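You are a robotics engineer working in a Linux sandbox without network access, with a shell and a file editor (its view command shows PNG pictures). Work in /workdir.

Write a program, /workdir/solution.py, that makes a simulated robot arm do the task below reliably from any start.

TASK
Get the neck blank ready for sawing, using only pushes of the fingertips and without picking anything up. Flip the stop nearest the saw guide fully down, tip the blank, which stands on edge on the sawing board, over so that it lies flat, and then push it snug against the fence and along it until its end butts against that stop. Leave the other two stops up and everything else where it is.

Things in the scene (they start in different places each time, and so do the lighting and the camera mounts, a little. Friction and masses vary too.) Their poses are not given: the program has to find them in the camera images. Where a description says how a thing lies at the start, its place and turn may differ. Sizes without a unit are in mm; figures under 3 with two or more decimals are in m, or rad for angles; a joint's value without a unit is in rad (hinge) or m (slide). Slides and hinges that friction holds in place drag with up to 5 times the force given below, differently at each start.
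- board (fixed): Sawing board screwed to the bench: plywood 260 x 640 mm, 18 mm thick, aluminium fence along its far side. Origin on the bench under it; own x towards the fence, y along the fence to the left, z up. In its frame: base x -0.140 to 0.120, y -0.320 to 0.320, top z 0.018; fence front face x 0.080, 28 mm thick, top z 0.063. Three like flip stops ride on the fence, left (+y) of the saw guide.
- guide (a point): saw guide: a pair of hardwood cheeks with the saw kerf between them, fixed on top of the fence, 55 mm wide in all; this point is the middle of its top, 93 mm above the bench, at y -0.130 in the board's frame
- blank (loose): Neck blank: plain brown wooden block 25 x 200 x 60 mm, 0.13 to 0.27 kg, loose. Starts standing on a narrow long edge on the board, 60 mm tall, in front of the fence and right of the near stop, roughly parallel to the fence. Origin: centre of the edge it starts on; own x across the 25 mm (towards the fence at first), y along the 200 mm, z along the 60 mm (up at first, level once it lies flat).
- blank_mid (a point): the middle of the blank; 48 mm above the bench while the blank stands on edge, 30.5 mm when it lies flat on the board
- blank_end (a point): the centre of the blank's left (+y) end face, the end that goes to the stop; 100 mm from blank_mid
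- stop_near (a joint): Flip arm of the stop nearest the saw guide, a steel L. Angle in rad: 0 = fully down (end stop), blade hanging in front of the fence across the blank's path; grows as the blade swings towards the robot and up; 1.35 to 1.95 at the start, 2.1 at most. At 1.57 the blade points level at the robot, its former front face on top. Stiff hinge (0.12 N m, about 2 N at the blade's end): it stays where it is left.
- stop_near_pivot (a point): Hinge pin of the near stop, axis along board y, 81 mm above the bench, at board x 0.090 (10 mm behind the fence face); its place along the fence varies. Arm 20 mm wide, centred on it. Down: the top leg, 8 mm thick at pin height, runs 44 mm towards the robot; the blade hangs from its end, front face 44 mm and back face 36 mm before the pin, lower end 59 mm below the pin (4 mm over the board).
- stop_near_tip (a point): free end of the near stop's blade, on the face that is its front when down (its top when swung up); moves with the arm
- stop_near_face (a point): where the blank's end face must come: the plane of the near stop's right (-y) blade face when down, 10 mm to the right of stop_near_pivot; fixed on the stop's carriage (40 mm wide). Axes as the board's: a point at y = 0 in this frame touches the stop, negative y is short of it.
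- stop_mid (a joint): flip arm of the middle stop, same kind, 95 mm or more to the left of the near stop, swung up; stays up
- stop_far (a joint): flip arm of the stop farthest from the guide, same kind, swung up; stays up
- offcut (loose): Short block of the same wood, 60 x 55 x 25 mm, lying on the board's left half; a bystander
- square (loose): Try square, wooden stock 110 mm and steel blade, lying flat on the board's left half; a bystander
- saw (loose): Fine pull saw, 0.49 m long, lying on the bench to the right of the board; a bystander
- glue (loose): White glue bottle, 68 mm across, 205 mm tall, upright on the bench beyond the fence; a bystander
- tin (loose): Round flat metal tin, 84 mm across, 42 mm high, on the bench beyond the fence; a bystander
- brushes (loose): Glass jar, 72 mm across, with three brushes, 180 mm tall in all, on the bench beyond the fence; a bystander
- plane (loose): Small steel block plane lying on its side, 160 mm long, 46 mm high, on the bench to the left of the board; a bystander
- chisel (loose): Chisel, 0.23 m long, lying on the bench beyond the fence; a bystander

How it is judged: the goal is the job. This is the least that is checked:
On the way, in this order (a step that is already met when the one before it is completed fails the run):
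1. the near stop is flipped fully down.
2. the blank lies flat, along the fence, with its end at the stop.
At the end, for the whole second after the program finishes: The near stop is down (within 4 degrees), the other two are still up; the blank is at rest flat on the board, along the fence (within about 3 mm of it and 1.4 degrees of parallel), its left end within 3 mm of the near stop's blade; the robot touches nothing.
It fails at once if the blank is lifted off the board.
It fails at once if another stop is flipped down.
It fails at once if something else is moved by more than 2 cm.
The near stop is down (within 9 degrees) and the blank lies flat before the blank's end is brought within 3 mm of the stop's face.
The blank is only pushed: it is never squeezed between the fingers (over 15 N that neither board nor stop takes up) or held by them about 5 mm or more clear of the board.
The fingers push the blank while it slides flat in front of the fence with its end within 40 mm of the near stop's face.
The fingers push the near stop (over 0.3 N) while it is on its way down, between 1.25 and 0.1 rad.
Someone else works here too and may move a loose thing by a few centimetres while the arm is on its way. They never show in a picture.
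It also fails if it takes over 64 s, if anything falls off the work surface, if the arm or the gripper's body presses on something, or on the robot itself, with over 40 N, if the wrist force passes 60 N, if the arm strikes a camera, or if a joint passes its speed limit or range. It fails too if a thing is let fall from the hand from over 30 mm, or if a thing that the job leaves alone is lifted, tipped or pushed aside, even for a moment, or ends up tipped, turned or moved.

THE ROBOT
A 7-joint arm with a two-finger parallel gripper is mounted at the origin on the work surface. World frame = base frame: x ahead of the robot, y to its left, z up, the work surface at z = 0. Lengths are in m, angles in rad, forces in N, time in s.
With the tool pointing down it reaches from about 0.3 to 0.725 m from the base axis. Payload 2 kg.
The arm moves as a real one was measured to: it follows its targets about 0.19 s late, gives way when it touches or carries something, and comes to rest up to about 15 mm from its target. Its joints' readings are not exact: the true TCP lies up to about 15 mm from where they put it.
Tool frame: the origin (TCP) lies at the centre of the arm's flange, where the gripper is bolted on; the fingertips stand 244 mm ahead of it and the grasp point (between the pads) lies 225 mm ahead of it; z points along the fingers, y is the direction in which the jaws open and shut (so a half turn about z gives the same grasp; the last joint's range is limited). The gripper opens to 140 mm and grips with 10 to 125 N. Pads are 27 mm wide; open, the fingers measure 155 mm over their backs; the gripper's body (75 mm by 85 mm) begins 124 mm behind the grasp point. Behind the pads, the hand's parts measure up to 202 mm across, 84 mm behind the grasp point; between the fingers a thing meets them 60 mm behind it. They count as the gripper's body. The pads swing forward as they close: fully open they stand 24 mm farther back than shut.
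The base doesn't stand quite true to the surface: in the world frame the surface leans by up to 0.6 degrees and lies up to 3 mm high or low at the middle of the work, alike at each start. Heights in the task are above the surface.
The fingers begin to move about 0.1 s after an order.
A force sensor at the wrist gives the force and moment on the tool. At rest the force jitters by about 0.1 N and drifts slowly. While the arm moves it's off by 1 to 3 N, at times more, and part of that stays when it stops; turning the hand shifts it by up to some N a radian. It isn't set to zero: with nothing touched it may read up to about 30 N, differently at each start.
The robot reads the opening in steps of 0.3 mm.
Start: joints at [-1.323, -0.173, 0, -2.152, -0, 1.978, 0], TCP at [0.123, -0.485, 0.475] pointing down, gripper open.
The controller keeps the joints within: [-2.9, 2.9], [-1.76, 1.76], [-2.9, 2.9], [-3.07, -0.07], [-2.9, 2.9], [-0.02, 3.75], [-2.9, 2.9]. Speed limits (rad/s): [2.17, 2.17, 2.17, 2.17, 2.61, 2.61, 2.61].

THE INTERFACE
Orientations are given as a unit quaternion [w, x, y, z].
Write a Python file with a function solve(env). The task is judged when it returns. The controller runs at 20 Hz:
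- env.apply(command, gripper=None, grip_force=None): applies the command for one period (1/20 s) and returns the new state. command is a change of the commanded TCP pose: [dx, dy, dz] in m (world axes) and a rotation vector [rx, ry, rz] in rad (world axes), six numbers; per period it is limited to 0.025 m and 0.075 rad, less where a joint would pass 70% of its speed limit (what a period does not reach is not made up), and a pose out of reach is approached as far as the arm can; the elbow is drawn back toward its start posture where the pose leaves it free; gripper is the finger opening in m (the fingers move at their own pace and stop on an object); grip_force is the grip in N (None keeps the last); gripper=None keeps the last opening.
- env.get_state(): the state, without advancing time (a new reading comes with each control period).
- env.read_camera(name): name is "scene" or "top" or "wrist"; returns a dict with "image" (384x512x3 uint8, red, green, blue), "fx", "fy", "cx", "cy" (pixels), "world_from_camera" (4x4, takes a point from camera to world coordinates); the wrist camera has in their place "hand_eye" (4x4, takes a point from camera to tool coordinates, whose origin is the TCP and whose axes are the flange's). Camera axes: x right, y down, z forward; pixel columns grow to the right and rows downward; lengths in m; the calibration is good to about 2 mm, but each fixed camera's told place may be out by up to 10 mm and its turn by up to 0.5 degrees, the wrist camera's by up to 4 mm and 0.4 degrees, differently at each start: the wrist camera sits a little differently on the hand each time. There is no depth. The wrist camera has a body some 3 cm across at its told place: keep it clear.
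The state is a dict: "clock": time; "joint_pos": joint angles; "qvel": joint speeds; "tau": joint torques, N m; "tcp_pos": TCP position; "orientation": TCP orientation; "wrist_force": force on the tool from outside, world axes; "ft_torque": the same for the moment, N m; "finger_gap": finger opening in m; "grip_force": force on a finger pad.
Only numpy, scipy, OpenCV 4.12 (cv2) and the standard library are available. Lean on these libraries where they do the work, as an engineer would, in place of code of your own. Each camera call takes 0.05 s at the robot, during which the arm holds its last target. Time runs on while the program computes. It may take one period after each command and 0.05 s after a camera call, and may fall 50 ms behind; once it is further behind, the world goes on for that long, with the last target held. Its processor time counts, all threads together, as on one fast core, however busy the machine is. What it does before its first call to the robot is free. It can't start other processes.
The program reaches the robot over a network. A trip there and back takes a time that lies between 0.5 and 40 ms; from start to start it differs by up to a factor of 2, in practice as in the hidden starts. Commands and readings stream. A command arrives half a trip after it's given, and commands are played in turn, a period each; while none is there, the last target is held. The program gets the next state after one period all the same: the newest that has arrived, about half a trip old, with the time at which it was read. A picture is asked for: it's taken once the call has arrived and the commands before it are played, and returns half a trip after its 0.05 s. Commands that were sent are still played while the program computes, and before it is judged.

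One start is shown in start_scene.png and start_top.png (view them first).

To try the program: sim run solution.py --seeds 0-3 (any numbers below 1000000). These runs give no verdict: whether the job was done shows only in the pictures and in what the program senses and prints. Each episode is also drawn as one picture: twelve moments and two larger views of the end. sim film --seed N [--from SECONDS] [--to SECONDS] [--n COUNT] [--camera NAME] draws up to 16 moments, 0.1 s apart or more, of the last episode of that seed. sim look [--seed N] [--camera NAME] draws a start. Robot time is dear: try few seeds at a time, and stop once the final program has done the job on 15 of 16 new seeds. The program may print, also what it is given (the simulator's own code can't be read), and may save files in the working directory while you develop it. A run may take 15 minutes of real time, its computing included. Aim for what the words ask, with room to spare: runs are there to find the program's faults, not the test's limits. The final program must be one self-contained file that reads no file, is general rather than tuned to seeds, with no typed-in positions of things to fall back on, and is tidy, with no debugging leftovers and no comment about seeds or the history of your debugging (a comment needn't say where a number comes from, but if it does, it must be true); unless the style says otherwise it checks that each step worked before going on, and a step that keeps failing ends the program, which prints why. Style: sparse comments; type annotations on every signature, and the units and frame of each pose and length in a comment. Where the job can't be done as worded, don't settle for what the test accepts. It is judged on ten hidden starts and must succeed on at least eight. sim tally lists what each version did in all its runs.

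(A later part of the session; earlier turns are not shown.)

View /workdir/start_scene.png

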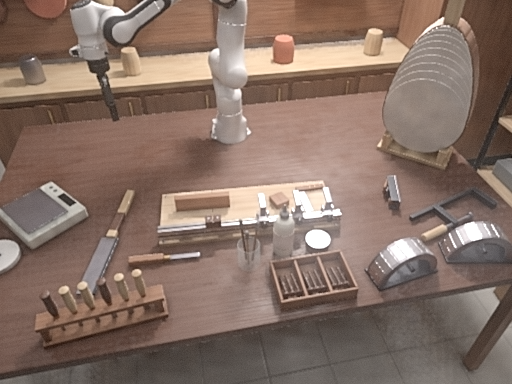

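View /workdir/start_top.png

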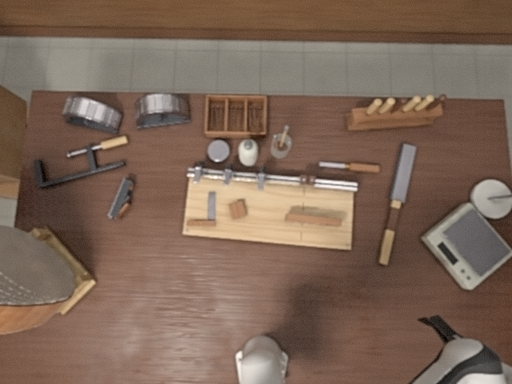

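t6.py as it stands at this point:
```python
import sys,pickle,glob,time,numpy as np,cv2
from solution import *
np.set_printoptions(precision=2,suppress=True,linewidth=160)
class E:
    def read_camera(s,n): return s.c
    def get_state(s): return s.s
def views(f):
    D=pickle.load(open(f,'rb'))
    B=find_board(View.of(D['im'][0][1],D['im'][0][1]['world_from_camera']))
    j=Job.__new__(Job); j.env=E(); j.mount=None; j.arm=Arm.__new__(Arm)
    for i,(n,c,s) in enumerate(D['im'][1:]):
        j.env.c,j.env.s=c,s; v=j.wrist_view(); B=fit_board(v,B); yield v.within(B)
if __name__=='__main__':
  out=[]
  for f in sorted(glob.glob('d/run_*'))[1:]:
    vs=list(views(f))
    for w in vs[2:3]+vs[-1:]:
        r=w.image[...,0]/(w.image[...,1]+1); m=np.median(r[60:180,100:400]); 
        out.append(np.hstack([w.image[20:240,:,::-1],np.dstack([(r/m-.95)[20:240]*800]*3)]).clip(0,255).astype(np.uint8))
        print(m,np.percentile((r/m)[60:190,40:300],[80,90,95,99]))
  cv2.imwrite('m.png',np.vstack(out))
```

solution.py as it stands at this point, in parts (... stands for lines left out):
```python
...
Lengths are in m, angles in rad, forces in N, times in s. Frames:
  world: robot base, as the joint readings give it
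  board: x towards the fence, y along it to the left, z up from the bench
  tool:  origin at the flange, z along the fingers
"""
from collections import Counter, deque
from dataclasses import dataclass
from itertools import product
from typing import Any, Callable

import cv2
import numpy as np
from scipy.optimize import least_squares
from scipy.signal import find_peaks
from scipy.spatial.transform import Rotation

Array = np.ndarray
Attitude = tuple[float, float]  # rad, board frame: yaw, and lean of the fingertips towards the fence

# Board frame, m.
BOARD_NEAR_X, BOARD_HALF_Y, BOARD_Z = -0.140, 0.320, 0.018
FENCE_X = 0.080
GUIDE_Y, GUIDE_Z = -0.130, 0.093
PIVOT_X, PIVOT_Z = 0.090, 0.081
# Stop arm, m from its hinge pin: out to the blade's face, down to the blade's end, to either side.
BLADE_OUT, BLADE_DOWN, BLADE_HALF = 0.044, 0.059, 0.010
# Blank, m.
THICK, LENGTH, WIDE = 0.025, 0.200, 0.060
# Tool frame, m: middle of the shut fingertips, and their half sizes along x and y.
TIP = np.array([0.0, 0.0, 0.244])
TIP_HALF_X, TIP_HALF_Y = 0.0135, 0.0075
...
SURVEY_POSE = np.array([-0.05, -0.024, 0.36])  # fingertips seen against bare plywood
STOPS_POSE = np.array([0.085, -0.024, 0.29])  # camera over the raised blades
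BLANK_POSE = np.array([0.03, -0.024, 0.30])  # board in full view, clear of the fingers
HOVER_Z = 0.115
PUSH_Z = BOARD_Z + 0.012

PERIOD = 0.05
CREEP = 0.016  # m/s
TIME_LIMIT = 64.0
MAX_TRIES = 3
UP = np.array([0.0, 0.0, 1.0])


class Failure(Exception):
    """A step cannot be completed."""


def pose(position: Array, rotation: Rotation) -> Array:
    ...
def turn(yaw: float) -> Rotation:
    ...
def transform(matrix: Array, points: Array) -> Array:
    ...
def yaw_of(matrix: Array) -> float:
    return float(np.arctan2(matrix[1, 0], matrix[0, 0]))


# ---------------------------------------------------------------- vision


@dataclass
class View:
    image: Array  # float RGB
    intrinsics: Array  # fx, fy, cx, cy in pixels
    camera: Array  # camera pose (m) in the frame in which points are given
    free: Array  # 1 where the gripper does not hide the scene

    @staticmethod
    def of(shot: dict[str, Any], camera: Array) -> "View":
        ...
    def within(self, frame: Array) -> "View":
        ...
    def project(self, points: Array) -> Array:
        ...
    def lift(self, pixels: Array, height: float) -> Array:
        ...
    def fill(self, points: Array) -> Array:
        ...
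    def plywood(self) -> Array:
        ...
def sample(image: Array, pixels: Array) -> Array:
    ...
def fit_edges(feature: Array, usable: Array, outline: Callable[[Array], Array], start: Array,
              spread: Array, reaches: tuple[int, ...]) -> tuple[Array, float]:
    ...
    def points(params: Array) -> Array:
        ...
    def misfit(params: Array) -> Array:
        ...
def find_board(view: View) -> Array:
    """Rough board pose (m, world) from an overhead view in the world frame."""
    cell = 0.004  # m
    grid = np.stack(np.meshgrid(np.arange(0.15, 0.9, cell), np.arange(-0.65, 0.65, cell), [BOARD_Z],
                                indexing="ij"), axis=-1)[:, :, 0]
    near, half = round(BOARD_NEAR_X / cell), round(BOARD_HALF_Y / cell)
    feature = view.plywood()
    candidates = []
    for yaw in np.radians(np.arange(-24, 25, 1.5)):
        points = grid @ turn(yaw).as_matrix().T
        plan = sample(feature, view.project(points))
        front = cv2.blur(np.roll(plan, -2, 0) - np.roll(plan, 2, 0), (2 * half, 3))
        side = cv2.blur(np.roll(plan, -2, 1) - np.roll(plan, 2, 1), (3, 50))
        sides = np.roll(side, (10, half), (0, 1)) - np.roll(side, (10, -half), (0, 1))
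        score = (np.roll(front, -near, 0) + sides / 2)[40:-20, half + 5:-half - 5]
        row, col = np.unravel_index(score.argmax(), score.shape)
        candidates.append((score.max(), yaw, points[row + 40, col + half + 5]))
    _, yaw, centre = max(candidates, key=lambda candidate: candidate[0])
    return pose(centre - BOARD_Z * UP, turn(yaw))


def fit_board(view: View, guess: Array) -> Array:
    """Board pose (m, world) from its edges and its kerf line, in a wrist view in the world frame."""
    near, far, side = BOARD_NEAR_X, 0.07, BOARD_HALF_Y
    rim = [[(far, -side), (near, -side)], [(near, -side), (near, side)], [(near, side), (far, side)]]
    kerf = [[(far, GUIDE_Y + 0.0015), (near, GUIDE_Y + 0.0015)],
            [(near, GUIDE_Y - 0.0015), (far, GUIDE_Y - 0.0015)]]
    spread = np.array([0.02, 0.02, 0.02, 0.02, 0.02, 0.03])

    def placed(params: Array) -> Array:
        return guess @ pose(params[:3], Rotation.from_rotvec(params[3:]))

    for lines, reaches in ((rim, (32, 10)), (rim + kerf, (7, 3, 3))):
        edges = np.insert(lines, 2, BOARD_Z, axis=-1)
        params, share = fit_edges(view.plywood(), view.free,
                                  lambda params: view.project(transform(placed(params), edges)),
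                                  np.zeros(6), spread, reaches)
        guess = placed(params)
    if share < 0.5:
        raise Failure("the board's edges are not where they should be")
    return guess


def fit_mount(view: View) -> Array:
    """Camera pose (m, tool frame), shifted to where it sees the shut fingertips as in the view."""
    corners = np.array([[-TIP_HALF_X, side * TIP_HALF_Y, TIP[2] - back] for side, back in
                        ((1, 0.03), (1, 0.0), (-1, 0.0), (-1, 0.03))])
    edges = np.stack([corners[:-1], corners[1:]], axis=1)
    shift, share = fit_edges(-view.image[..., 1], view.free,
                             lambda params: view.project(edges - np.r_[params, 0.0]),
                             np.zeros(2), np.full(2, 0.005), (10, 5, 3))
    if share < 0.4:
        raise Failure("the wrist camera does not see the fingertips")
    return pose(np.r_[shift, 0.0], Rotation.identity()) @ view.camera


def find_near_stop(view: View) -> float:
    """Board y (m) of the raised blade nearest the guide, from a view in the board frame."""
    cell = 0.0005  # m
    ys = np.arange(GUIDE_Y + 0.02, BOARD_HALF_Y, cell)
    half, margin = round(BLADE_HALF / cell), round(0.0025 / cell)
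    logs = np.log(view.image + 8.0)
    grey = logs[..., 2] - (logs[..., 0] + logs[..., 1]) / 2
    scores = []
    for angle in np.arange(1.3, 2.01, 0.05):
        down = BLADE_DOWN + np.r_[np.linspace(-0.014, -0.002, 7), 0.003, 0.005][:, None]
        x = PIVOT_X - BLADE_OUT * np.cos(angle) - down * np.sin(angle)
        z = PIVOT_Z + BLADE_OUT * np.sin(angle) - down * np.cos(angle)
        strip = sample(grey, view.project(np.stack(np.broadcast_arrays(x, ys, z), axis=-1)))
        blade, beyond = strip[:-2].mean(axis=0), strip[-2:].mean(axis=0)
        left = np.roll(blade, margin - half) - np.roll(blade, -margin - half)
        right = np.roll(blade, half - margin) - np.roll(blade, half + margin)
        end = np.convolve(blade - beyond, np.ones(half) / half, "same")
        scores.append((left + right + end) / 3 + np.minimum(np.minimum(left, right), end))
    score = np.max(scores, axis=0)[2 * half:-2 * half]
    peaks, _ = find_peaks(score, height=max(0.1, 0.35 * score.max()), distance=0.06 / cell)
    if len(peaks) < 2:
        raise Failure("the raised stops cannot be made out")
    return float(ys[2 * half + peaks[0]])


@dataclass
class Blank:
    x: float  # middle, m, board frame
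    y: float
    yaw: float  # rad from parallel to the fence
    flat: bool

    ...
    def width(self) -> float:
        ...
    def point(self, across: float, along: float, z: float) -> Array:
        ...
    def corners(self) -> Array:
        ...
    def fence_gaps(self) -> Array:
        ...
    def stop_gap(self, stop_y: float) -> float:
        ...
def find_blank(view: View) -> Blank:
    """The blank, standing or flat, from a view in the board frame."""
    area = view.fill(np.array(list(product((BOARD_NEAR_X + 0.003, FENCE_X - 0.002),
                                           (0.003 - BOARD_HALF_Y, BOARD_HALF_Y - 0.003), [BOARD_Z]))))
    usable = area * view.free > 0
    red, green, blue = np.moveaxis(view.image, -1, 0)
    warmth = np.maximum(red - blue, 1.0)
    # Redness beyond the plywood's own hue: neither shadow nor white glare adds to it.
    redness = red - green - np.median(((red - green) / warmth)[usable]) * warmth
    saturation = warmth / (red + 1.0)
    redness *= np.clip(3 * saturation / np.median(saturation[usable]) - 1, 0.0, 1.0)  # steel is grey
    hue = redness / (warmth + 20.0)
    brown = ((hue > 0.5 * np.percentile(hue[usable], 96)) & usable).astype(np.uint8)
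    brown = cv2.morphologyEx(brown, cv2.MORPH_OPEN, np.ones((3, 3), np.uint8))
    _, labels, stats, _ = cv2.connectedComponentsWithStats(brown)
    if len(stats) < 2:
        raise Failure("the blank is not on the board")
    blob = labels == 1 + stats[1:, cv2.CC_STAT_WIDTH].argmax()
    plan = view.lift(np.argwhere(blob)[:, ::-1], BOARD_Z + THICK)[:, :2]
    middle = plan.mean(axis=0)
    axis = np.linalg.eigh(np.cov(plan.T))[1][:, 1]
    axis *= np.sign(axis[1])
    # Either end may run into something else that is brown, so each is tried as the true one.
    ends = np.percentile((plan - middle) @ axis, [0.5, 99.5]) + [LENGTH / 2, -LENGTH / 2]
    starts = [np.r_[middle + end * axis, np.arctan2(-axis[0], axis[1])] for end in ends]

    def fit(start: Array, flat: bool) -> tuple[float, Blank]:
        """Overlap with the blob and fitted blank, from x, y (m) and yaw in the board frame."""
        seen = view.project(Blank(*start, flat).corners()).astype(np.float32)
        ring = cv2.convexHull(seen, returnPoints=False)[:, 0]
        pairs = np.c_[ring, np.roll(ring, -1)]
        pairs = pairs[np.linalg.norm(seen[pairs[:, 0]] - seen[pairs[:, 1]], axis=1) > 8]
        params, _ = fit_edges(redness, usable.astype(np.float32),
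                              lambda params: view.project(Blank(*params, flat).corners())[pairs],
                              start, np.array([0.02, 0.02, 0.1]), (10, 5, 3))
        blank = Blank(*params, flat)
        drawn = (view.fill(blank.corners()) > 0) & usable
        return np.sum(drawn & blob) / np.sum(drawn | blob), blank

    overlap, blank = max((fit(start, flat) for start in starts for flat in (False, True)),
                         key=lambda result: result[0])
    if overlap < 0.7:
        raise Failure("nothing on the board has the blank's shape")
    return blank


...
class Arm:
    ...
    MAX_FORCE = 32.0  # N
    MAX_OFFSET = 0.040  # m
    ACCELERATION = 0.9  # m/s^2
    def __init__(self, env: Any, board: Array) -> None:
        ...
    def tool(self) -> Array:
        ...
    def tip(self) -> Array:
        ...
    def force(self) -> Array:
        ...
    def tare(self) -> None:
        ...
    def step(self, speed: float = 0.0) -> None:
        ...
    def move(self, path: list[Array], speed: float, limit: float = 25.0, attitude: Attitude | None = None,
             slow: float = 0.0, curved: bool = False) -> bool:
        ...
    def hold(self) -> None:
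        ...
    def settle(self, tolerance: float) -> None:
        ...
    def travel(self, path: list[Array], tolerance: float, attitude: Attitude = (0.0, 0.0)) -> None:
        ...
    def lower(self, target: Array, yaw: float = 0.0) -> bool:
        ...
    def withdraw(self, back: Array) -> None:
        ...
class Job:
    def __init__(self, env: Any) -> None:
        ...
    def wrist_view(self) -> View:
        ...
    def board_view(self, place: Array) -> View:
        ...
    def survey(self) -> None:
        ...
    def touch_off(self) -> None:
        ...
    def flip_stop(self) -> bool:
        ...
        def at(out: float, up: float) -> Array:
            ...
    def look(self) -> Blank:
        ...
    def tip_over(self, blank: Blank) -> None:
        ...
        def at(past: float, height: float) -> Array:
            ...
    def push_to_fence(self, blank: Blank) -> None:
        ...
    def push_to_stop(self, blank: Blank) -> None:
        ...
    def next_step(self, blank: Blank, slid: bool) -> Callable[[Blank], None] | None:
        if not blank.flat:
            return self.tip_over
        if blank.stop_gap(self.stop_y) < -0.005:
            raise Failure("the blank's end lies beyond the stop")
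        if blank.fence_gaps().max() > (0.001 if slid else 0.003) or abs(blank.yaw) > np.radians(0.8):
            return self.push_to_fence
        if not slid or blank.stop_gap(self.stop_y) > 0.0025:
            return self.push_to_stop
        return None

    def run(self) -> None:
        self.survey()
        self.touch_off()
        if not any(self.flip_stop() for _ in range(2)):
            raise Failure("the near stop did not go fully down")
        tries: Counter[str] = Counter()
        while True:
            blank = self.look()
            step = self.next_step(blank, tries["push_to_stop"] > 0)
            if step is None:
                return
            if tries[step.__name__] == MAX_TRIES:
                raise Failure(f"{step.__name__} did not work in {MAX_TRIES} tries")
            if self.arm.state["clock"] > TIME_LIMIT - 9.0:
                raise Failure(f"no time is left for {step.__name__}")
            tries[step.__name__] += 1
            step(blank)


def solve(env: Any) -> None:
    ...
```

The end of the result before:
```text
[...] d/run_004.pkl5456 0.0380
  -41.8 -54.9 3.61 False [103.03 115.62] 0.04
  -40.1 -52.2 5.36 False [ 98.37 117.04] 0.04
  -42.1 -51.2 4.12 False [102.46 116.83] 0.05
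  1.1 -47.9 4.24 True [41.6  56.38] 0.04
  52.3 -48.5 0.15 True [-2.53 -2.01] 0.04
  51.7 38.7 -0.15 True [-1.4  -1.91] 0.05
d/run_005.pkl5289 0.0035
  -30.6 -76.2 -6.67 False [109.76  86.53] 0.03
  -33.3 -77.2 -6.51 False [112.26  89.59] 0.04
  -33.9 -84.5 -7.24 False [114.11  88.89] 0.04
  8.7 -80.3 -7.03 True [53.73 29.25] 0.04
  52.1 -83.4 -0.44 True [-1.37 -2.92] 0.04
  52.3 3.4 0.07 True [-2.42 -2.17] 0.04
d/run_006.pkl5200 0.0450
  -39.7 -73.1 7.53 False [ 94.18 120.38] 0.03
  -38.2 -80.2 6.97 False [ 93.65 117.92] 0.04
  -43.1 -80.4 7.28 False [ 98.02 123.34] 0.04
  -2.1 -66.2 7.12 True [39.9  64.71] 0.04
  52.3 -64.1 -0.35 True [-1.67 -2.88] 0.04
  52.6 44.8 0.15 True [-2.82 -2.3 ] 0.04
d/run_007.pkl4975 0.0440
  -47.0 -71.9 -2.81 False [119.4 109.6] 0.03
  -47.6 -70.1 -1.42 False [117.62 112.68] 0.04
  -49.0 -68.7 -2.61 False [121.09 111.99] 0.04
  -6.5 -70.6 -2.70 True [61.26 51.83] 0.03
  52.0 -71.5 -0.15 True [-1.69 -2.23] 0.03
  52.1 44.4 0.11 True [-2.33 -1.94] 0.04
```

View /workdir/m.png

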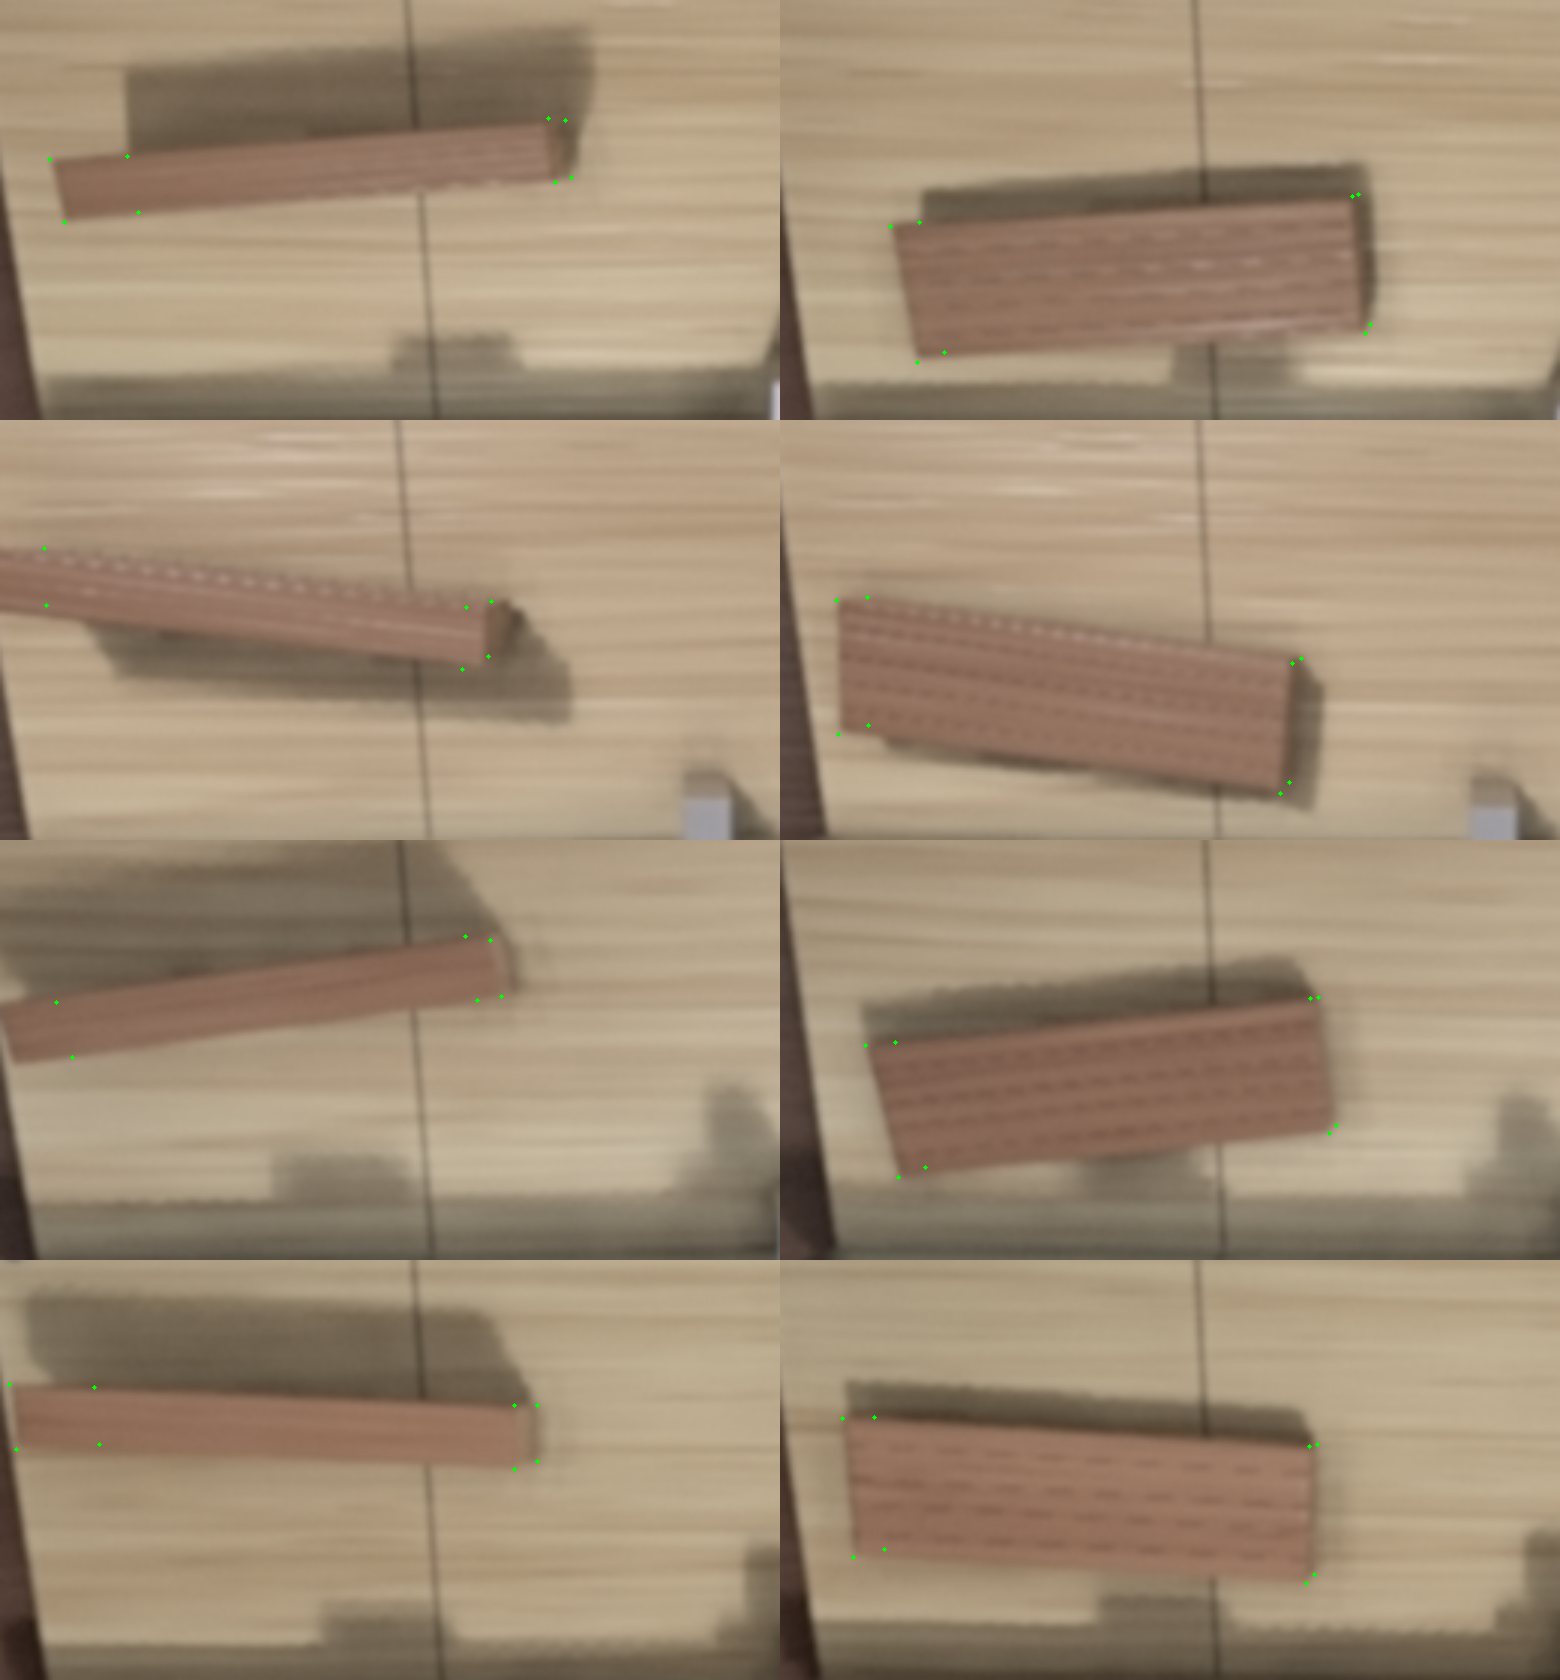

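```bash
cd /workdir; cat > t8.py <<'E'
from t6 import *
import solution
fp=solution.find_peaks
def spy(score,**k):
    p,_=fp(score,distance=k['distance']); print('   ',[(round(-90+i*.5),round(float(score[i]),2)) for i in p]); return fp(score,**k)
solution.find_peaks=spy
out=[]
for f in sorted(glob.glob('d/run_*'))[int(sys.argv[1]):]:
    vs=list(views(f)); print(f); find_near_stop(vs[1])
    D=pickle.load(open(f,'rb')); a=D['im'][0][1]['image'];b=D['top']['image']
    out.append(np.dstack([a[...,1],a[...,1],b[...,1]])[100:290,90:440])
out+=[0*out[0]]*(-len(out)%4)
cv2.imwrite('m.png',np.vstack([np.hstack(out[i:i+4]) for i in range(0,len(out),4)]))
E
python3 t8.py 0
```

View /workdir/m.png

```text
d/run_000.pkl4848
    [(-79, 0.04), (19, 0.33), (82, 0.04), (142, 0.29), (218, 0.0), (282, 0.24)]
d/run_001.pkl5702
    [(-89, 0.01), (-28, 0.01), (41, 0.28), (152, 0.2), (276, 0.07)]
d/run_002.pkl5141
    [(-90, 0.01), (6, 0.34), (78, 0.01), (168, 0.19), (278, 0.18)]
d/run_003.pkl5056
    [(-77, 0.01), (40, 0.3), (158, 0.29), (270, 0.18)]
d/run_004.pkl5456
    [(-74, 0.01), (38, 0.36), (149, 0.12), (210, 0.01), (275, 0.28)]
d/run_005.pkl5289
    [(-88, 0.01), (4, 0.28), (67, 0.01), (152, 0.2), (271, 0.23)]
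d/run_006.pkl5200
    [(-71, 0.01), (45, 0.25), (156, 0.21), (274, 0.18)]
d/run_007.pkl4975
    [(-69, 0.01), (44, 0.34), (162, 0.36), (273, 0.32)]
```

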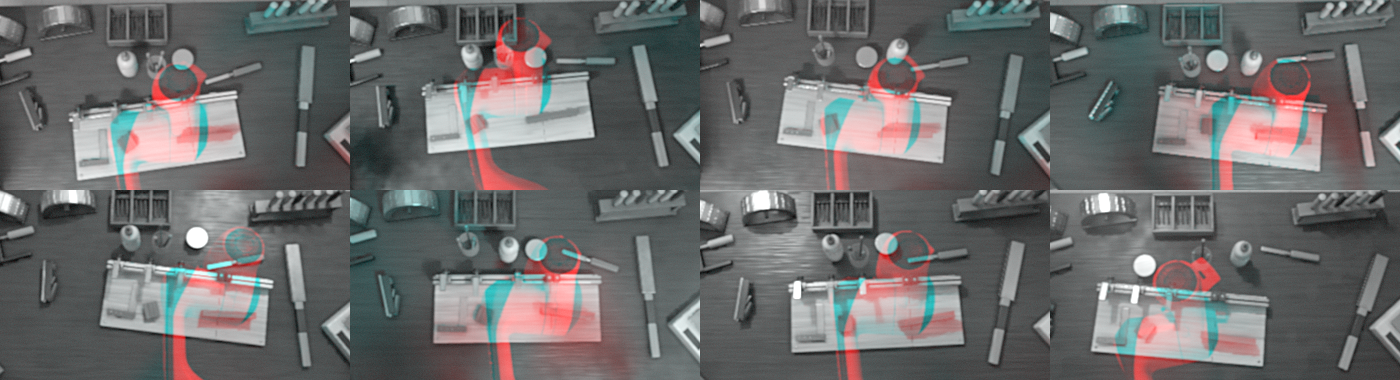

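```bash
cd /workdir; python3 - <<'E'
exec(open('ed.py').read())
rep("from itertools import product\n","from itertools import product\nfrom operator import itemgetter\n")
rep("key=lambda candidate: candidate[0]","key=itemgetter(0)")
rep("""(False, True)),
                         key=lambda result: result[0])""","(False, True)), key=itemgetter(0))")
rep("""    for lines, reaches in ((rim, (32, 10)), (rim + kerf, (7, 3, 3))):
""","""    def outline(params: Array) -> Array:
        return view.project(transform(placed(params), edges))

    for lines, reaches in ((rim, (32, 10)), (rim + kerf, (7, 3, 3))):
""")
rep("""view.free,
                                  lambda params: view.project(transform(placed(params), edges)),
                                  np.zeros(6), spread, reaches)""","view.free, outline, np.zeros(6), spread, reaches)")
rep("""    shift, share = fit_edges(-view.image[..., 1], view.free,
                             lambda params: view.project(edges - np.r_[params, 0.0]),
                             np.zeros(2), np.full(2, 0.005), (10, 5, 3))""","""
    def outline(shift: Array) -> Array:
        return view.project(edges - np.r_[shift, 0.0])

    shift, share = fit_edges(-view.image[..., 1], view.free, outline, np.zeros(2), np.full(2, 0.005),
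                             (10, 5, 3))""")
rep("""        params, _ = fit_edges(redness, usable.astype(np.float32),
                              lambda params: view.project(Blank(*params, flat).corners())[pairs],
                              start, np.array([0.02, 0.02, 0.1]), (10, 5, 3))""","""
        def outline(params: Array) -> Array:
            return view.project(Blank(*params, flat).corners())[pairs]

        params, _ = fit_edges(redness, usable.astype(np.float32), outline, start,
                              np.array([0.02, 0.02, 0.1]), (10, 5, 3))""")
between("    peaks, _ = find_peaks","@dataclass\nclass Blank",'''    peaks, _ = find_peaks(score, height=0.08, distance=0.06 / cell)
    stops = ys[2 * half + peaks]
    if len(stops) == 0 or stops[0] + 2 * STOP_SPACING > BOARD_HALF_Y:  # two more must fit to its left
        raise Failure("the near stop cannot be made out")
    return float(stops[0])


''')
rep("PIVOT_X, PIVOT_Z = 0.090, 0.081\n","PIVOT_X, PIVOT_Z, STOP_SPACING = 0.090, 0.081, 0.095\n")
rep("        if blank.fence_gaps().max() > (0.001 if slid else 0.003) or abs(blank.yaw) > np.radians(0.8):",
"""        fence_gap = blank.fence_gaps().max() + 0.002  # m; the face seen at a grazing angle looks like plywood
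        if fence_gap > (0.0025 if slid else 0.005) or (slid and abs(blank.yaw) > np.radians(0.8)):""")
rep("blank.stop_gap(self.stop_y) < -0.005","blank.stop_gap(self.stop_y) < -0.006")
rep("TIME_LIMIT - 9.0","TIME_LIMIT - STEP_TIME")
rep("TIME_LIMIT = 64.0\n","TIME_LIMIT = 64.0\nSTEP_TIME = 12.0  # s, the longest push and the look after it\n")
save()
E
cat solution.py; awk 'length>115' solution.py
```

```text
"""Flip the near stop down, tip the blank flat, push it to the fence and along it to the stop.

Lengths are in m, angles in rad, forces in N, times in s. Frames:
  world: robot base, as the joint readings give it
  board: x towards the fence, y along it to the left, z up from the bench
  tool:  origin at the flange, z along the fingers
"""
from collections import Counter, deque
from dataclasses import dataclass
from itertools import product
from operator import itemgetter
from typing import Any, Callable

import cv2
import numpy as np
from scipy.optimize import least_squares
from scipy.signal import find_peaks
from scipy.spatial.transform import Rotation

Array = np.ndarray
Attitude = tuple[float, float]  # rad, board frame: yaw, and lean of the fingertips towards the fence

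# Board frame, m.
BOARD_NEAR_X, BOARD_HALF_Y, BOARD_Z = -0.140, 0.320, 0.018
FENCE_X = 0.080
GUIDE_Y, GUIDE_Z = -0.130, 0.093
PIVOT_X, PIVOT_Z, STOP_SPACING = 0.090, 0.081, 0.095
# Stop arm, m from its hinge pin: out to the blade's face, down to the blade's end, to either side.
BLADE_OUT, BLADE_DOWN, BLADE_HALF = 0.044, 0.059, 0.010
# Blank, m.
THICK, LENGTH, WIDE = 0.025, 0.200, 0.060
# Tool frame, m: middle of the shut fingertips, and their half sizes along x and y.
TIP = np.array([0.0, 0.0, 0.244])
TIP_HALF_X, TIP_HALF_Y = 0.0135, 0.0075

# Fingertip positions, board frame, m.
SURVEY_POSE = np.array([-0.05, -0.024, 0.36])  # fingertips seen against bare plywood
STOPS_POSE = np.array([0.085, -0.024, 0.29])  # camera over the raised blades
BLANK_POSE = np.array([0.03, -0.024, 0.30])  # board in full view, clear of the fingers
HOVER_Z = 0.115
PUSH_Z = BOARD_Z + 0.012

PERIOD = 0.05
CREEP = 0.016  # m/s
TIME_LIMIT = 64.0
STEP_TIME = 12.0  # s, the longest push and the look after it
MAX_TRIES = 3
UP = np.array([0.0, 0.0, 1.0])


class Failure(Exception):
    """A step cannot be completed."""


def pose(position: Array, rotation: Rotation) -> Array:
    """4x4 pose from a position (m) and a rotation, both in the parent frame."""
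    matrix = np.eye(4)
    matrix[:3, :3], matrix[:3, 3] = rotation.as_matrix(), position
    return matrix


def turn(yaw: float) -> Rotation:
    return Rotation.from_rotvec([0.0, 0.0, yaw])


def transform(matrix: Array, points: Array) -> Array:
    """Points (..., 3; m) from a pose's own frame to its parent's."""
    return points @ matrix[:3, :3].T + matrix[:3, 3]


def yaw_of(matrix: Array) -> float:
    return float(np.arctan2(matrix[1, 0], matrix[0, 0]))


# ---------------------------------------------------------------- vision


@dataclass
class View:
    image: Array  # float RGB
    intrinsics: Array  # fx, fy, cx, cy in pixels
    camera: Array  # camera pose (m) in the frame in which points are given
    free: Array  # 1 where the gripper does not hide the scene

    @staticmethod
    def of(shot: dict[str, Any], camera: Array) -> "View":
        image = cv2.GaussianBlur(shot["image"].astype(np.float32), (0, 0), 0.8)
        intrinsics = np.array([shot[key] for key in ("fx", "fy", "cx", "cy")])
        return View(image, intrinsics, camera, np.ones(image.shape[:2], np.float32))

    def within(self, frame: Array) -> "View":
        """The same view for points given in `frame`, a pose (m) in the present frame."""
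        return View(self.image, self.intrinsics, np.linalg.inv(frame) @ self.camera, self.free)

    def project(self, points: Array) -> Array:
        """Pixels of points (..., 3; m, the view's frame)."""
        local = (points - self.camera[:3, 3]) @ self.camera[:3, :3]
        return local[..., :2] / local[..., 2:] * self.intrinsics[:2] + self.intrinsics[2:]

    def lift(self, pixels: Array, height: float) -> Array:
        """Points (m, the view's frame) at z = height that are seen at the pixels."""
        flat = (pixels - self.intrinsics[2:]) / self.intrinsics[:2]
        rays = np.c_[flat, np.ones(len(flat))] @ self.camera[:3, :3].T
        return self.camera[:3, 3] + rays * (height - self.camera[2, 3]) / rays[:, 2:]

    def fill(self, points: Array) -> Array:
        """Mask of the convex hull of points (m, the view's frame)."""
        hull = cv2.convexHull(np.round(self.project(points) * 16).astype(np.int32))
        return cv2.fillConvexPoly(np.zeros(self.free.shape, np.uint8), hull, 1, shift=4)

    def plywood(self) -> Array:
        """Image that is high on pale yellow wood and low on the bench and the gripper."""
        return 1.2 * self.image[..., 1] - self.image[..., 2]


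def sample(image: Array, pixels: Array) -> Array:
    return cv2.remap(image, pixels.astype(np.float32), None, cv2.INTER_LINEAR)


def fit_edges(feature: Array, usable: Array, outline: Callable[[Array], Array], start: Array,
              spread: Array, reaches: tuple[int, ...]) -> tuple[Array, float]:
    """Fit the parameters of an outline to the places where `feature` rises towards its inside.

    outline gives segments (n, 2 ends, 2; pixels) that run clockwise in the image; spread is the
    prior's deviation about start; reaches are the search distances (pixels), a pass each.
    Returns the parameters and the share of the visible outline that lies on an edge.
    """
    steps = np.linspace(0.08, 0.92, 24)[None, :, None]

    def points(params: Array) -> Array:
        ends = outline(params)
        return (ends[:, :1] + steps * (ends[:, 1:] - ends[:, :1])).reshape(-1, 2)

    def misfit(params: Array) -> Array:
        across = np.sum((points(params)[seen] - edge) * inward[seen], axis=1)
        return np.r_[across, (params - start) / spread]

    params = start
    for reach in reaches:
        along = np.diff(outline(params), axis=1)[:, 0]
        inward = np.c_[-along[:, 1], along[:, 0]] / np.linalg.norm(along, axis=1, keepdims=True)
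        inward = np.repeat(inward, steps.size, axis=0)
        offsets = np.arange(-reach, reach + 0.1, 0.25)
        lines = points(params)[:, None] + offsets[None, :, None] * inward[:, None]
        inner, outer = lines + inward[:, None], lines - inward[:, None]
        valid = sample(usable, inner) * sample(usable, outer) > 0.99
        seen = valid[:, np.abs(offsets) <= 2].all(axis=1)
        if seen.sum() < steps.size / 2:
            return params, 0.0
        rise = (sample(feature, inner) - sample(feature, outer)) * valid
        edge = lines[np.arange(len(lines)), rise.argmax(axis=1)][seen]
        params = least_squares(misfit, params, loss="soft_l1", f_scale=reach / 8, x_scale=spread,
                               max_nfev=25).x
    return params, float(np.mean(np.abs(misfit(params)[:seen.sum()]) < 1.0))


def find_board(view: View) -> Array:
    """Rough board pose (m, world) from an overhead view in the world frame."""
    cell = 0.004  # m
    grid = np.stack(np.meshgrid(np.arange(0.15, 0.9, cell), np.arange(-0.65, 0.65, cell), [BOARD_Z],
                                indexing="ij"), axis=-1)[:, :, 0]
    near, half = round(BOARD_NEAR_X / cell), round(BOARD_HALF_Y / cell)
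    feature = view.plywood()
    candidates = []
    for yaw in np.radians(np.arange(-24, 25, 1.5)):
        points = grid @ turn(yaw).as_matrix().T
        plan = sample(feature, view.project(points))
        front = cv2.blur(np.roll(plan, -2, 0) - np.roll(plan, 2, 0), (2 * half, 3))
        side = cv2.blur(np.roll(plan, -2, 1) - np.roll(plan, 2, 1), (3, 50))
        sides = np.roll(side, (10, half), (0, 1)) - np.roll(side, (10, -half), (0, 1))
        score = (np.roll(front, -near, 0) + sides / 2)[40:-20, half + 5:-half - 5]
        row, col = np.unravel_index(score.argmax(), score.shape)
        candidates.append((score.max(), yaw, points[row + 40, col + half + 5]))
    _, yaw, centre = max(candidates, key=itemgetter(0))
    return pose(centre - BOARD_Z * UP, turn(yaw))


def fit_board(view: View, guess: Array) -> Array:
    """Board pose (m, world) from its edges and its kerf line, in a wrist view in the world frame."""
    near, far, side = BOARD_NEAR_X, 0.07, BOARD_HALF_Y
    rim = [[(far, -side), (near, -side)], [(near, -side), (near, side)], [(near, side), (far, side)]]
    kerf = [[(far, GUIDE_Y + 0.0015), (near, GUIDE_Y + 0.0015)],
            [(near, GUIDE_Y - 0.0015), (far, GUIDE_Y - 0.0015)]]
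    spread = np.array([0.02, 0.02, 0.02, 0.02, 0.02, 0.03])

    def placed(params: Array) -> Array:
        return guess @ pose(params[:3], Rotation.from_rotvec(params[3:]))

    def outline(params: Array) -> Array:
        return view.project(transform(placed(params), edges))

    for lines, reaches in ((rim, (32, 10)), (rim + kerf, (7, 3, 3))):
        edges = np.insert(lines, 2, BOARD_Z, axis=-1)
        params, share = fit_edges(view.plywood(), view.free, outline, np.zeros(6), spread, reaches)
        guess = placed(params)
    if share < 0.5:
        raise Failure("the board's edges are not where they should be")
    return guess


def fit_mount(view: View) -> Array:
    """Camera pose (m, tool frame), shifted to where it sees the shut fingertips as in the view."""
    corners = np.array([[-TIP_HALF_X, side * TIP_HALF_Y, TIP[2] - back] for side, back in
                        ((1, 0.03), (1, 0.0), (-1, 0.0), (-1, 0.03))])
    edges = np.stack([corners[:-1], corners[1:]], axis=1)

    def outline(shift: Array) -> Array:
        return view.project(edges - np.r_[shift, 0.0])

    shift, share = fit_edges(-view.image[..., 1], view.free, outline, np.zeros(2), np.full(2, 0.005),
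                             (10, 5, 3))
    if share < 0.4:
        raise Failure("the wrist camera does not see the fingertips")
    return pose(np.r_[shift, 0.0], Rotation.identity()) @ view.camera


def find_near_stop(view: View) -> float:
    """Board y (m) of the raised blade nearest the guide, from a view in the board frame."""
    cell = 0.0005  # m
    ys = np.arange(GUIDE_Y + 0.02, BOARD_HALF_Y, cell)
    half, margin = round(BLADE_HALF / cell), round(0.0025 / cell)
    logs = np.log(view.image + 8.0)
    grey = logs[..., 2] - (logs[..., 0] + logs[..., 1]) / 2
    scores = []
    for angle in np.arange(1.3, 2.01, 0.05):
        down = BLADE_DOWN + np.r_[np.linspace(-0.014, -0.002, 7), 0.003, 0.005][:, None]
        x = PIVOT_X - BLADE_OUT * np.cos(angle) - down * np.sin(angle)
        z = PIVOT_Z + BLADE_OUT * np.sin(angle) - down * np.cos(angle)
        strip = sample(grey, view.project(np.stack(np.broadcast_arrays(x, ys, z), axis=-1)))
        blade, beyond = strip[:-2].mean(axis=0), strip[-2:].mean(axis=0)
        left = np.roll(blade, margin - half) - np.roll(blade, -margin - half)
        right = np.roll(blade, half - margin) - np.roll(blade, half + margin)
        end = np.convolve(blade - beyond, np.ones(half) / half, "same")
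        scores.append((left + right + end) / 3 + np.minimum(np.minimum(left, right), end))
    score = np.max(scores, axis=0)[2 * half:-2 * half]
    peaks, _ = find_peaks(score, height=0.08, distance=0.06 / cell)
    stops = ys[2 * half + peaks]
    if len(stops) == 0 or stops[0] + 2 * STOP_SPACING > BOARD_HALF_Y:  # two more must fit to its left
        raise Failure("the near stop cannot be made out")
    return float(stops[0])


@dataclass
class Blank:
    x: float  # middle, m, board frame
    y: float
    yaw: float  # rad from parallel to the fence
    flat: bool

    @property
    def width(self) -> float:
        """Size (m) across its length, as it lies."""
        return WIDE if self.flat else THICK

    def point(self, across: float, along: float, z: float) -> Array:
        """Point (m, board frame) that is so far from its middle along its level axes, at board z."""
        return turn(self.yaw).apply([across, along, 0.0]) + [self.x, self.y, z]

    def corners(self) -> Array:
        """Eight corners (m, board frame)."""
        top = BOARD_Z + (THICK if self.flat else WIDE)
        box = product((-self.width / 2, self.width / 2), (-LENGTH / 2, LENGTH / 2), (BOARD_Z, top))
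        return turn(self.yaw).apply(list(box)) + [self.x, self.y, 0.0]

    def fence_gaps(self) -> Array:
        """Distances (m) of its two ends from the fence."""
        return FENCE_X - self.corners()[[4, 6], 0]

    def stop_gap(self, stop_y: float) -> float:
        """Distance (m) of its left end from the blade of the stop at board y = stop_y (m)."""
        return stop_y - BLADE_HALF - self.point(0.0, LENGTH / 2, BOARD_Z)[1]


def find_blank(view: View) -> Blank:
    """The blank, standing or flat, from a view in the board frame."""
    area = view.fill(np.array(list(product((BOARD_NEAR_X + 0.003, FENCE_X - 0.002),
                                           (0.003 - BOARD_HALF_Y, BOARD_HALF_Y - 0.003), [BOARD_Z]))))
    usable = area * view.free > 0
    red, green, blue = np.moveaxis(view.image, -1, 0)
    warmth = np.maximum(red - blue, 1.0)
    # Redness beyond the plywood's own hue: neither shadow nor white glare adds to it.
    redness = red - green - np.median(((red - green) / warmth)[usable]) * warmth
    saturation = warmth / (red + 1.0)
    redness *= np.clip(3 * saturation / np.median(saturation[usable]) - 1, 0.0, 1.0)  # steel is grey
    hue = redness / (warmth + 20.0)
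    brown = ((hue > 0.5 * np.percentile(hue[usable], 96)) & usable).astype(np.uint8)
    brown = cv2.morphologyEx(brown, cv2.MORPH_OPEN, np.ones((3, 3), np.uint8))
    _, labels, stats, _ = cv2.connectedComponentsWithStats(brown)
    if len(stats) < 2:
        raise Failure("the blank is not on the board")
    blob = labels == 1 + stats[1:, cv2.CC_STAT_WIDTH].argmax()
    plan = view.lift(np.argwhere(blob)[:, ::-1], BOARD_Z + THICK)[:, :2]
    middle = plan.mean(axis=0)
    axis = np.linalg.eigh(np.cov(plan.T))[1][:, 1]
    axis *= np.sign(axis[1])
    # Either end may run into something else that is brown, so each is tried as the true one.
    ends = np.percentile((plan - middle) @ axis, [0.5, 99.5]) + [LENGTH / 2, -LENGTH / 2]
    starts = [np.r_[middle + end * axis, np.arctan2(-axis[0], axis[1])] for end in ends]

    def fit(start: Array, flat: bool) -> tuple[float, Blank]:
        """Overlap with the blob and fitted blank, from x, y (m) and yaw in the board frame."""
        seen = view.project(Blank(*start, flat).corners()).astype(np.float32)
        ring = cv2.convexHull(seen, returnPoints=False)[:, 0]
        pairs = np.c_[ring, np.roll(ring, -1)]
        pairs = pairs[np.linalg.norm(seen[pairs[:, 0]] - seen[pairs[:, 1]], axis=1) > 8]

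        def outline(params: Array) -> Array:
            return view.project(Blank(*params, flat).corners())[pairs]

        params, _ = fit_edges(redness, usable.astype(np.float32), outline, start,
                              np.array([0.02, 0.02, 0.1]), (10, 5, 3))
        blank = Blank(*params, flat)
        drawn = (view.fill(blank.corners()) > 0) & usable
        return np.sum(drawn & blob) / np.sum(drawn | blob), blank

    overlap, blank = max((fit(start, flat) for start in starts for flat in (False, True)), key=itemgetter(0))
    if overlap < 0.7:
        raise Failure("nothing on the board has the blank's shape")
    return blank


# ---------------------------------------------------------------- motion


class Arm:
    """Moves the shut fingertips, pointing down, in the board frame."""

    MAX_FORCE = 32.0  # N
    MAX_OFFSET = 0.040  # m
    ACCELERATION = 0.9  # m/s^2

    def __init__(self, env: Any, board: Array) -> None:
        self.env = env
        self.state = env.get_state()
        self.board = board  # level pose, m, world
        tool = self.tool()
        self.sent_position = tool[:3, 3]  # commanded TCP, m, world
        self.sent_rotation = Rotation.from_matrix(tool[:3, :3])
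        self.goal = transform(tool, TIP)  # fingertips, m, world
        self.attitude = np.array([yaw_of(tool), 0.0])  # yaw in the world and lean, rad
        self.lag = np.tile(self.goal, (4, 1))  # the goal as the arm follows it late, m, world
        self.offset = np.zeros(3)  # how far friction and load hold the fingertips off, m, world
        self.forces = deque([self.state["wrist_force"]], maxlen=4)
        self.zero = self.state["wrist_force"]

    def tool(self) -> Array:
        """Tool pose (m, world)."""
        rotation = Rotation.from_quat(self.state["orientation"], scalar_first=True)
        return pose(self.state["tcp_pos"], rotation)

    def tip(self) -> Array:
        """Fingertip position (m, board frame)."""
        return transform(np.linalg.inv(self.board) @ self.tool(), TIP)

    def force(self) -> Array:
        """Smoothed force on the tool (N, world axes) since the last tare."""
        return np.mean(self.forces, axis=0) - self.zero

    def tare(self) -> None:
        self.zero = np.mean(self.forces, axis=0)

    def step(self, speed: float = 0.0) -> None:
        """One period towards the goal, which is moving at `speed` (m/s)."""
        rotation = Rotation.from_euler("ZYX", [self.attitude[0], -self.attitude[1], np.pi])
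        shift = self.goal - self.offset - rotation.apply(TIP) - self.sent_position
        twist = (rotation * self.sent_rotation.inv()).as_rotvec()
        # The controller drops what exceeds its limits for a period, so stay below them.
        scale = 1.0 / max(1.0, np.linalg.norm(shift) / 0.018, np.linalg.norm(twist) / 0.06)
        self.state = self.env.apply(scale * np.r_[shift, twist], gripper=0.0, grip_force=20.0)
        self.sent_position = self.sent_position + scale * shift
        self.sent_rotation = Rotation.from_rotvec(scale * twist) * self.sent_rotation
        self.forces.append(self.state["wrist_force"])
        self.lag += 0.75 * (np.vstack([self.goal, self.lag[:-1]]) - self.lag)
        error = transform(self.tool(), TIP) - self.lag[-1]
        gain = 0.12 / (1.0 + (speed / 0.1) ** 2)
        self.offset = np.clip(self.offset + gain * error, -self.MAX_OFFSET, self.MAX_OFFSET)

    def move(self, path: list[Array], speed: float, limit: float = 25.0, attitude: Attitude | None = None,
             slow: float = 0.0, curved: bool = False) -> bool:
        """Follow fingertip points (m, board frame) at `speed` (m/s), the last `slow` (m) at a creep.

        On a curved path the load turns with the heading. Stops short, lets go of the load and
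        returns False once a force of `limit` (N) opposes the motion.
        """
        points = np.array([self.goal] + [transform(self.board, point) for point in path])
        marks = np.r_[0.0, np.cumsum(np.linalg.norm(np.diff(points, axis=0), axis=1) + 1e-9)]
        headings = np.diff(points, axis=0) / np.diff(marks)[:, None]
        first = self.attitude
        last = first if attitude is None else np.add(attitude, [yaw_of(self.board), 0.0])
        done, rate, heading = 0.0, 0.0, headings[0]
        while done < marks[-1]:
            braking = np.sqrt(2 * self.ACCELERATION * max(marks[-1] - slow - done, 0.0))
            rate = min(speed, rate + self.ACCELERATION * PERIOD, max(braking, CREEP))
            done = min(done + rate * PERIOD, marks[-1])
            before, heading = heading, headings[np.searchsorted(marks, done) - 1]
            if curved:
                self.offset = Rotation.from_rotvec(np.cross(before, heading)).apply(self.offset)
            self.goal = np.array([np.interp(done, marks, axis) for axis in points.T])
            self.attitude = first + (last - first) * done / marks[-1]
            self.step(rate)
            force = self.state["wrist_force"] - self.zero
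            opposed = -force @ heading
            if opposed > limit or (opposed > 0 and np.linalg.norm(force) > self.MAX_FORCE):
                self.hold()
                self.offset -= heading * min(self.offset @ heading, 0.0)
                return False
        return True

    def hold(self) -> None:
        """Make the place where the fingertips are the goal."""
        self.goal = transform(self.tool(), TIP)
        self.lag[:] = self.goal

    def settle(self, tolerance: float) -> None:
        """Wait, a second at most, for the fingertips to rest within `tolerance` (m) of the goal."""
        for _ in range(20):
            before = transform(self.tool(), TIP)
            self.step()
            now = transform(self.tool(), TIP)
            if np.linalg.norm(now - self.goal) < tolerance and np.linalg.norm(now - before) < 0.0006:
                break

    def travel(self, path: list[Array], tolerance: float, attitude: Attitude = (0.0, 0.0)) -> None:
        """Move through free space along fingertip points (m, board frame) and come to rest."""
        if not self.move(path, 0.32, attitude=attitude):
            raise Failure("the arm ran into something")
        self.settle(tolerance)
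        self.tare()

    def lower(self, target: Array, yaw: float = 0.0) -> bool:
        """Come down from above onto a fingertip position (m, board frame); False if it is blocked."""
        self.travel([np.r_[target[:2], HOVER_Z]], 0.005, (yaw, 0.0))
        if not self.move([target], 0.07, limit=6.0):
            return False
        self.settle(0.002)
        self.tare()
        return True

    def withdraw(self, back: Array) -> None:
        """Back away from a contact by `back` (m, board axes), then rise."""
        clear = self.tip() + back
        self.move([clear], 0.06)
        self.settle(0.6 * np.linalg.norm(back))
        self.move([np.r_[clear[:2], max(clear[2], HOVER_Z)]], 0.25)


# ---------------------------------------------------------------- the job


class Job:
    def __init__(self, env: Any) -> None:
        self.env = env
        shot = env.read_camera("top")
        self.seen_board = find_board(View.of(shot, shot["world_from_camera"]))  # pose, m, world
        self.arm = Arm(env, self.seen_board)
        self.mount: Array | None = None  # wrist camera pose, m, tool frame
        self.stop_y = 0.0  # near stop, m, board frame; set by survey

    def wrist_view(self) -> View:
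        """Wrist view in the world frame."""
        shot = self.env.read_camera("wrist")
        self.arm.state = self.env.get_state()
        if self.mount is None:
            self.mount = fit_mount(View.of(shot, shot["hand_eye"]))
        view = View.of(shot, self.mount)
        for half, front in ((0.012, 0.248), (0.026, 0.190), (0.070, 0.160)):  # shut gripper, m, tool frame
            view.free *= 1 - view.fill(np.array(list(product((-0.022, 0.022), (-half, half), (0.08, front)))))
        view.camera = self.arm.tool() @ self.mount
        return view

    def board_view(self, place: Array) -> View:
        """Wrist view in the board frame, taken with the fingertips at `place` (m, board frame)."""
        self.arm.travel([place], 0.010)
        view = self.wrist_view()
        self.seen_board = fit_board(view, self.seen_board)
        return view.within(self.seen_board)

    def survey(self) -> None:
        self.board_view(SURVEY_POSE)
        # The board's apparent tilt is mostly the wrist's reading error, so the arm works in a level
        # frame in which the fingertips are where the camera shows them to be.
        tip = transform(self.arm.tool(), TIP)
        level = turn(yaw_of(self.seen_board))
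        self.arm.board = pose(tip - level.apply(transform(np.linalg.inv(self.seen_board), tip)), level)
        self.stop_y = find_near_stop(self.board_view(STOPS_POSE))

    def touch_off(self) -> None:
        """Correct the board's height by a light touch on the fixed saw guide."""
        top = np.array([FENCE_X + 0.004, GUIDE_Y, GUIDE_Z])
        self.arm.travel([top + [-0.01, 0.0, 0.07], top + 0.018 * UP], 0.004)
        if self.arm.move([top - 0.020 * UP], CREEP, limit=4.0):
            raise Failure("the saw guide was not felt where it was seen")
        self.arm.board[2, 3] += self.arm.tip()[2] - GUIDE_Z
        self.arm.move([self.arm.tip() + 0.02 * UP], 0.15)

    def flip_stop(self) -> bool:
        """Sweep the fingertips round the hinge; True if the blade is felt hard on its end stop."""
        lean = np.radians(10.0)  # keeps the contact at the fingertips when the wrist gives way

        def at(out: float, up: float) -> Array:
            """Fingertips (m, board frame) with their fence-side edge so far (m) from the pin."""
            edge = np.array([PIVOT_X - out, self.stop_y, PIVOT_Z + up])
            return edge - TIP_HALF_X * np.array([np.cos(lean), 0.0, np.sin(lean)])

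        # The contact creeps towards the blade's end, so that friction helps to turn it.
        arc = [at(radius * np.cos(angle), radius * np.sin(angle)) for radius, angle in
               zip(np.linspace(0.055, 0.057, 12), np.radians(np.linspace(58, -32, 12)))]
        start, home = at(0.006, 0.082), at(BLADE_OUT, -0.040)
        above = np.r_[self.arm.tip()[:2] - [0.015, 0.0], start[2] + 0.012]
        self.arm.travel([above, start + 0.012 * UP, start], 0.003, (0.0, lean))
        down = False
        if self.arm.move([at(0.016, 0.064)] + arc, 0.036, curved=True):
            firm = 1.4 * np.linalg.norm(self.arm.force()) + 5.0  # N, well over the hinge's drag
            self.arm.move([home, home + [0.028, 0.0, -0.013]], 0.02, limit=firm, curved=True)
            down = -0.003 < self.arm.tip()[0] - home[0] < 0.012  # under load the reading runs ahead
        self.arm.hold()
        self.arm.offset[:] = 0.0
        self.arm.withdraw(np.array([-0.016, 0.0, 0.0]))
        return down

    def look(self) -> Blank:
        try:
            return find_blank(self.board_view(BLANK_POSE))
        except Failure:
            return find_blank(self.board_view(BLANK_POSE + [0.01, -0.04, 0.04]))

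    def tip_over(self, blank: Blank) -> None:
        """Push near the top, rising as the face does: towards the fence if there is room to fall."""
        sign = 1.0 if blank.fence_gaps().min() > WIDE + 0.006 else -1.0

        def at(past: float, height: float) -> Array:
            """Fingertips (m, board frame) so far past the blank's face and above the board (m)."""
            return blank.point(sign * (past - THICK / 2 - TIP_HALF_X), 0.0, BOARD_Z + height)

        if self.arm.lower(at(-0.016, 0.043), blank.yaw):
            self.arm.move([at(-0.004, 0.045), at(0.018, 0.055), at(0.036, 0.055)], 0.035, limit=10.0)
            self.arm.settle(0.004)
        self.arm.move([np.r_[self.arm.tip()[:2], HOVER_Z]], 0.25)

    def push_to_fence(self, blank: Blank) -> None:
        start = blank.point(-WIDE / 2 - TIP_HALF_X - 0.014, 0.0, PUSH_Z)
        end = np.array([FENCE_X - WIDE - TIP_HALF_X + 0.022, blank.y, PUSH_Z])
        if self.arm.lower(start):
            self.arm.move([end], 0.05, limit=10.0, slow=0.028)
        self.arm.withdraw(np.array([-0.012, 0.0, 0.003]))

    def push_to_stop(self, blank: Blank) -> None:
        # Pushing outside the middle and slanting in keeps both ends on the fence.
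        start = blank.point(-0.014, -LENGTH / 2 - TIP_HALF_Y - 0.014, PUSH_Z)
        end_y = self.stop_y - BLADE_HALF - LENGTH - TIP_HALF_Y + 0.020
        end = np.array([start[0] + 0.09 * (end_y - start[1]), end_y, PUSH_Z])
        if self.arm.lower(start):
            self.arm.move([end], 0.05, limit=9.0, slow=0.028)
        self.arm.withdraw(np.array([0.0, -0.012, 0.0]))

    def next_step(self, blank: Blank, slid: bool) -> Callable[[Blank], None] | None:
        if not blank.flat:
            return self.tip_over
        if blank.stop_gap(self.stop_y) < -0.006:
            raise Failure("the blank's end lies beyond the stop")
        fence_gap = blank.fence_gaps().max() + 0.002  # m; the face seen at a grazing angle looks like plywood
        if fence_gap > (0.0025 if slid else 0.005) or (slid and abs(blank.yaw) > np.radians(0.8)):
            return self.push_to_fence
        if not slid or blank.stop_gap(self.stop_y) > 0.0025:
            return self.push_to_stop
        return None

    def run(self) -> None:
        self.survey()
        self.touch_off()
        if not any(self.flip_stop() for _ in range(2)):
            raise Failure("the near stop did not go fully down")
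        tries: Counter[str] = Counter()
        while True:
            blank = self.look()
            step = self.next_step(blank, tries["push_to_stop"] > 0)
            if step is None:
                return
            if tries[step.__name__] == MAX_TRIES:
                raise Failure(f"{step.__name__} did not work in {MAX_TRIES} tries")
            if self.arm.state["clock"] > TIME_LIMIT - STEP_TIME:
                raise Failure(f"no time is left for {step.__name__}")
            tries[step.__name__] += 1
            step(blank)


def solve(env: Any) -> None:
    try:
        Job(env).run()
        print("Done: the blank lies flat against the fence and the near stop.")
    except Failure as failure:
        print(f"Stopped: {failure}.")
```

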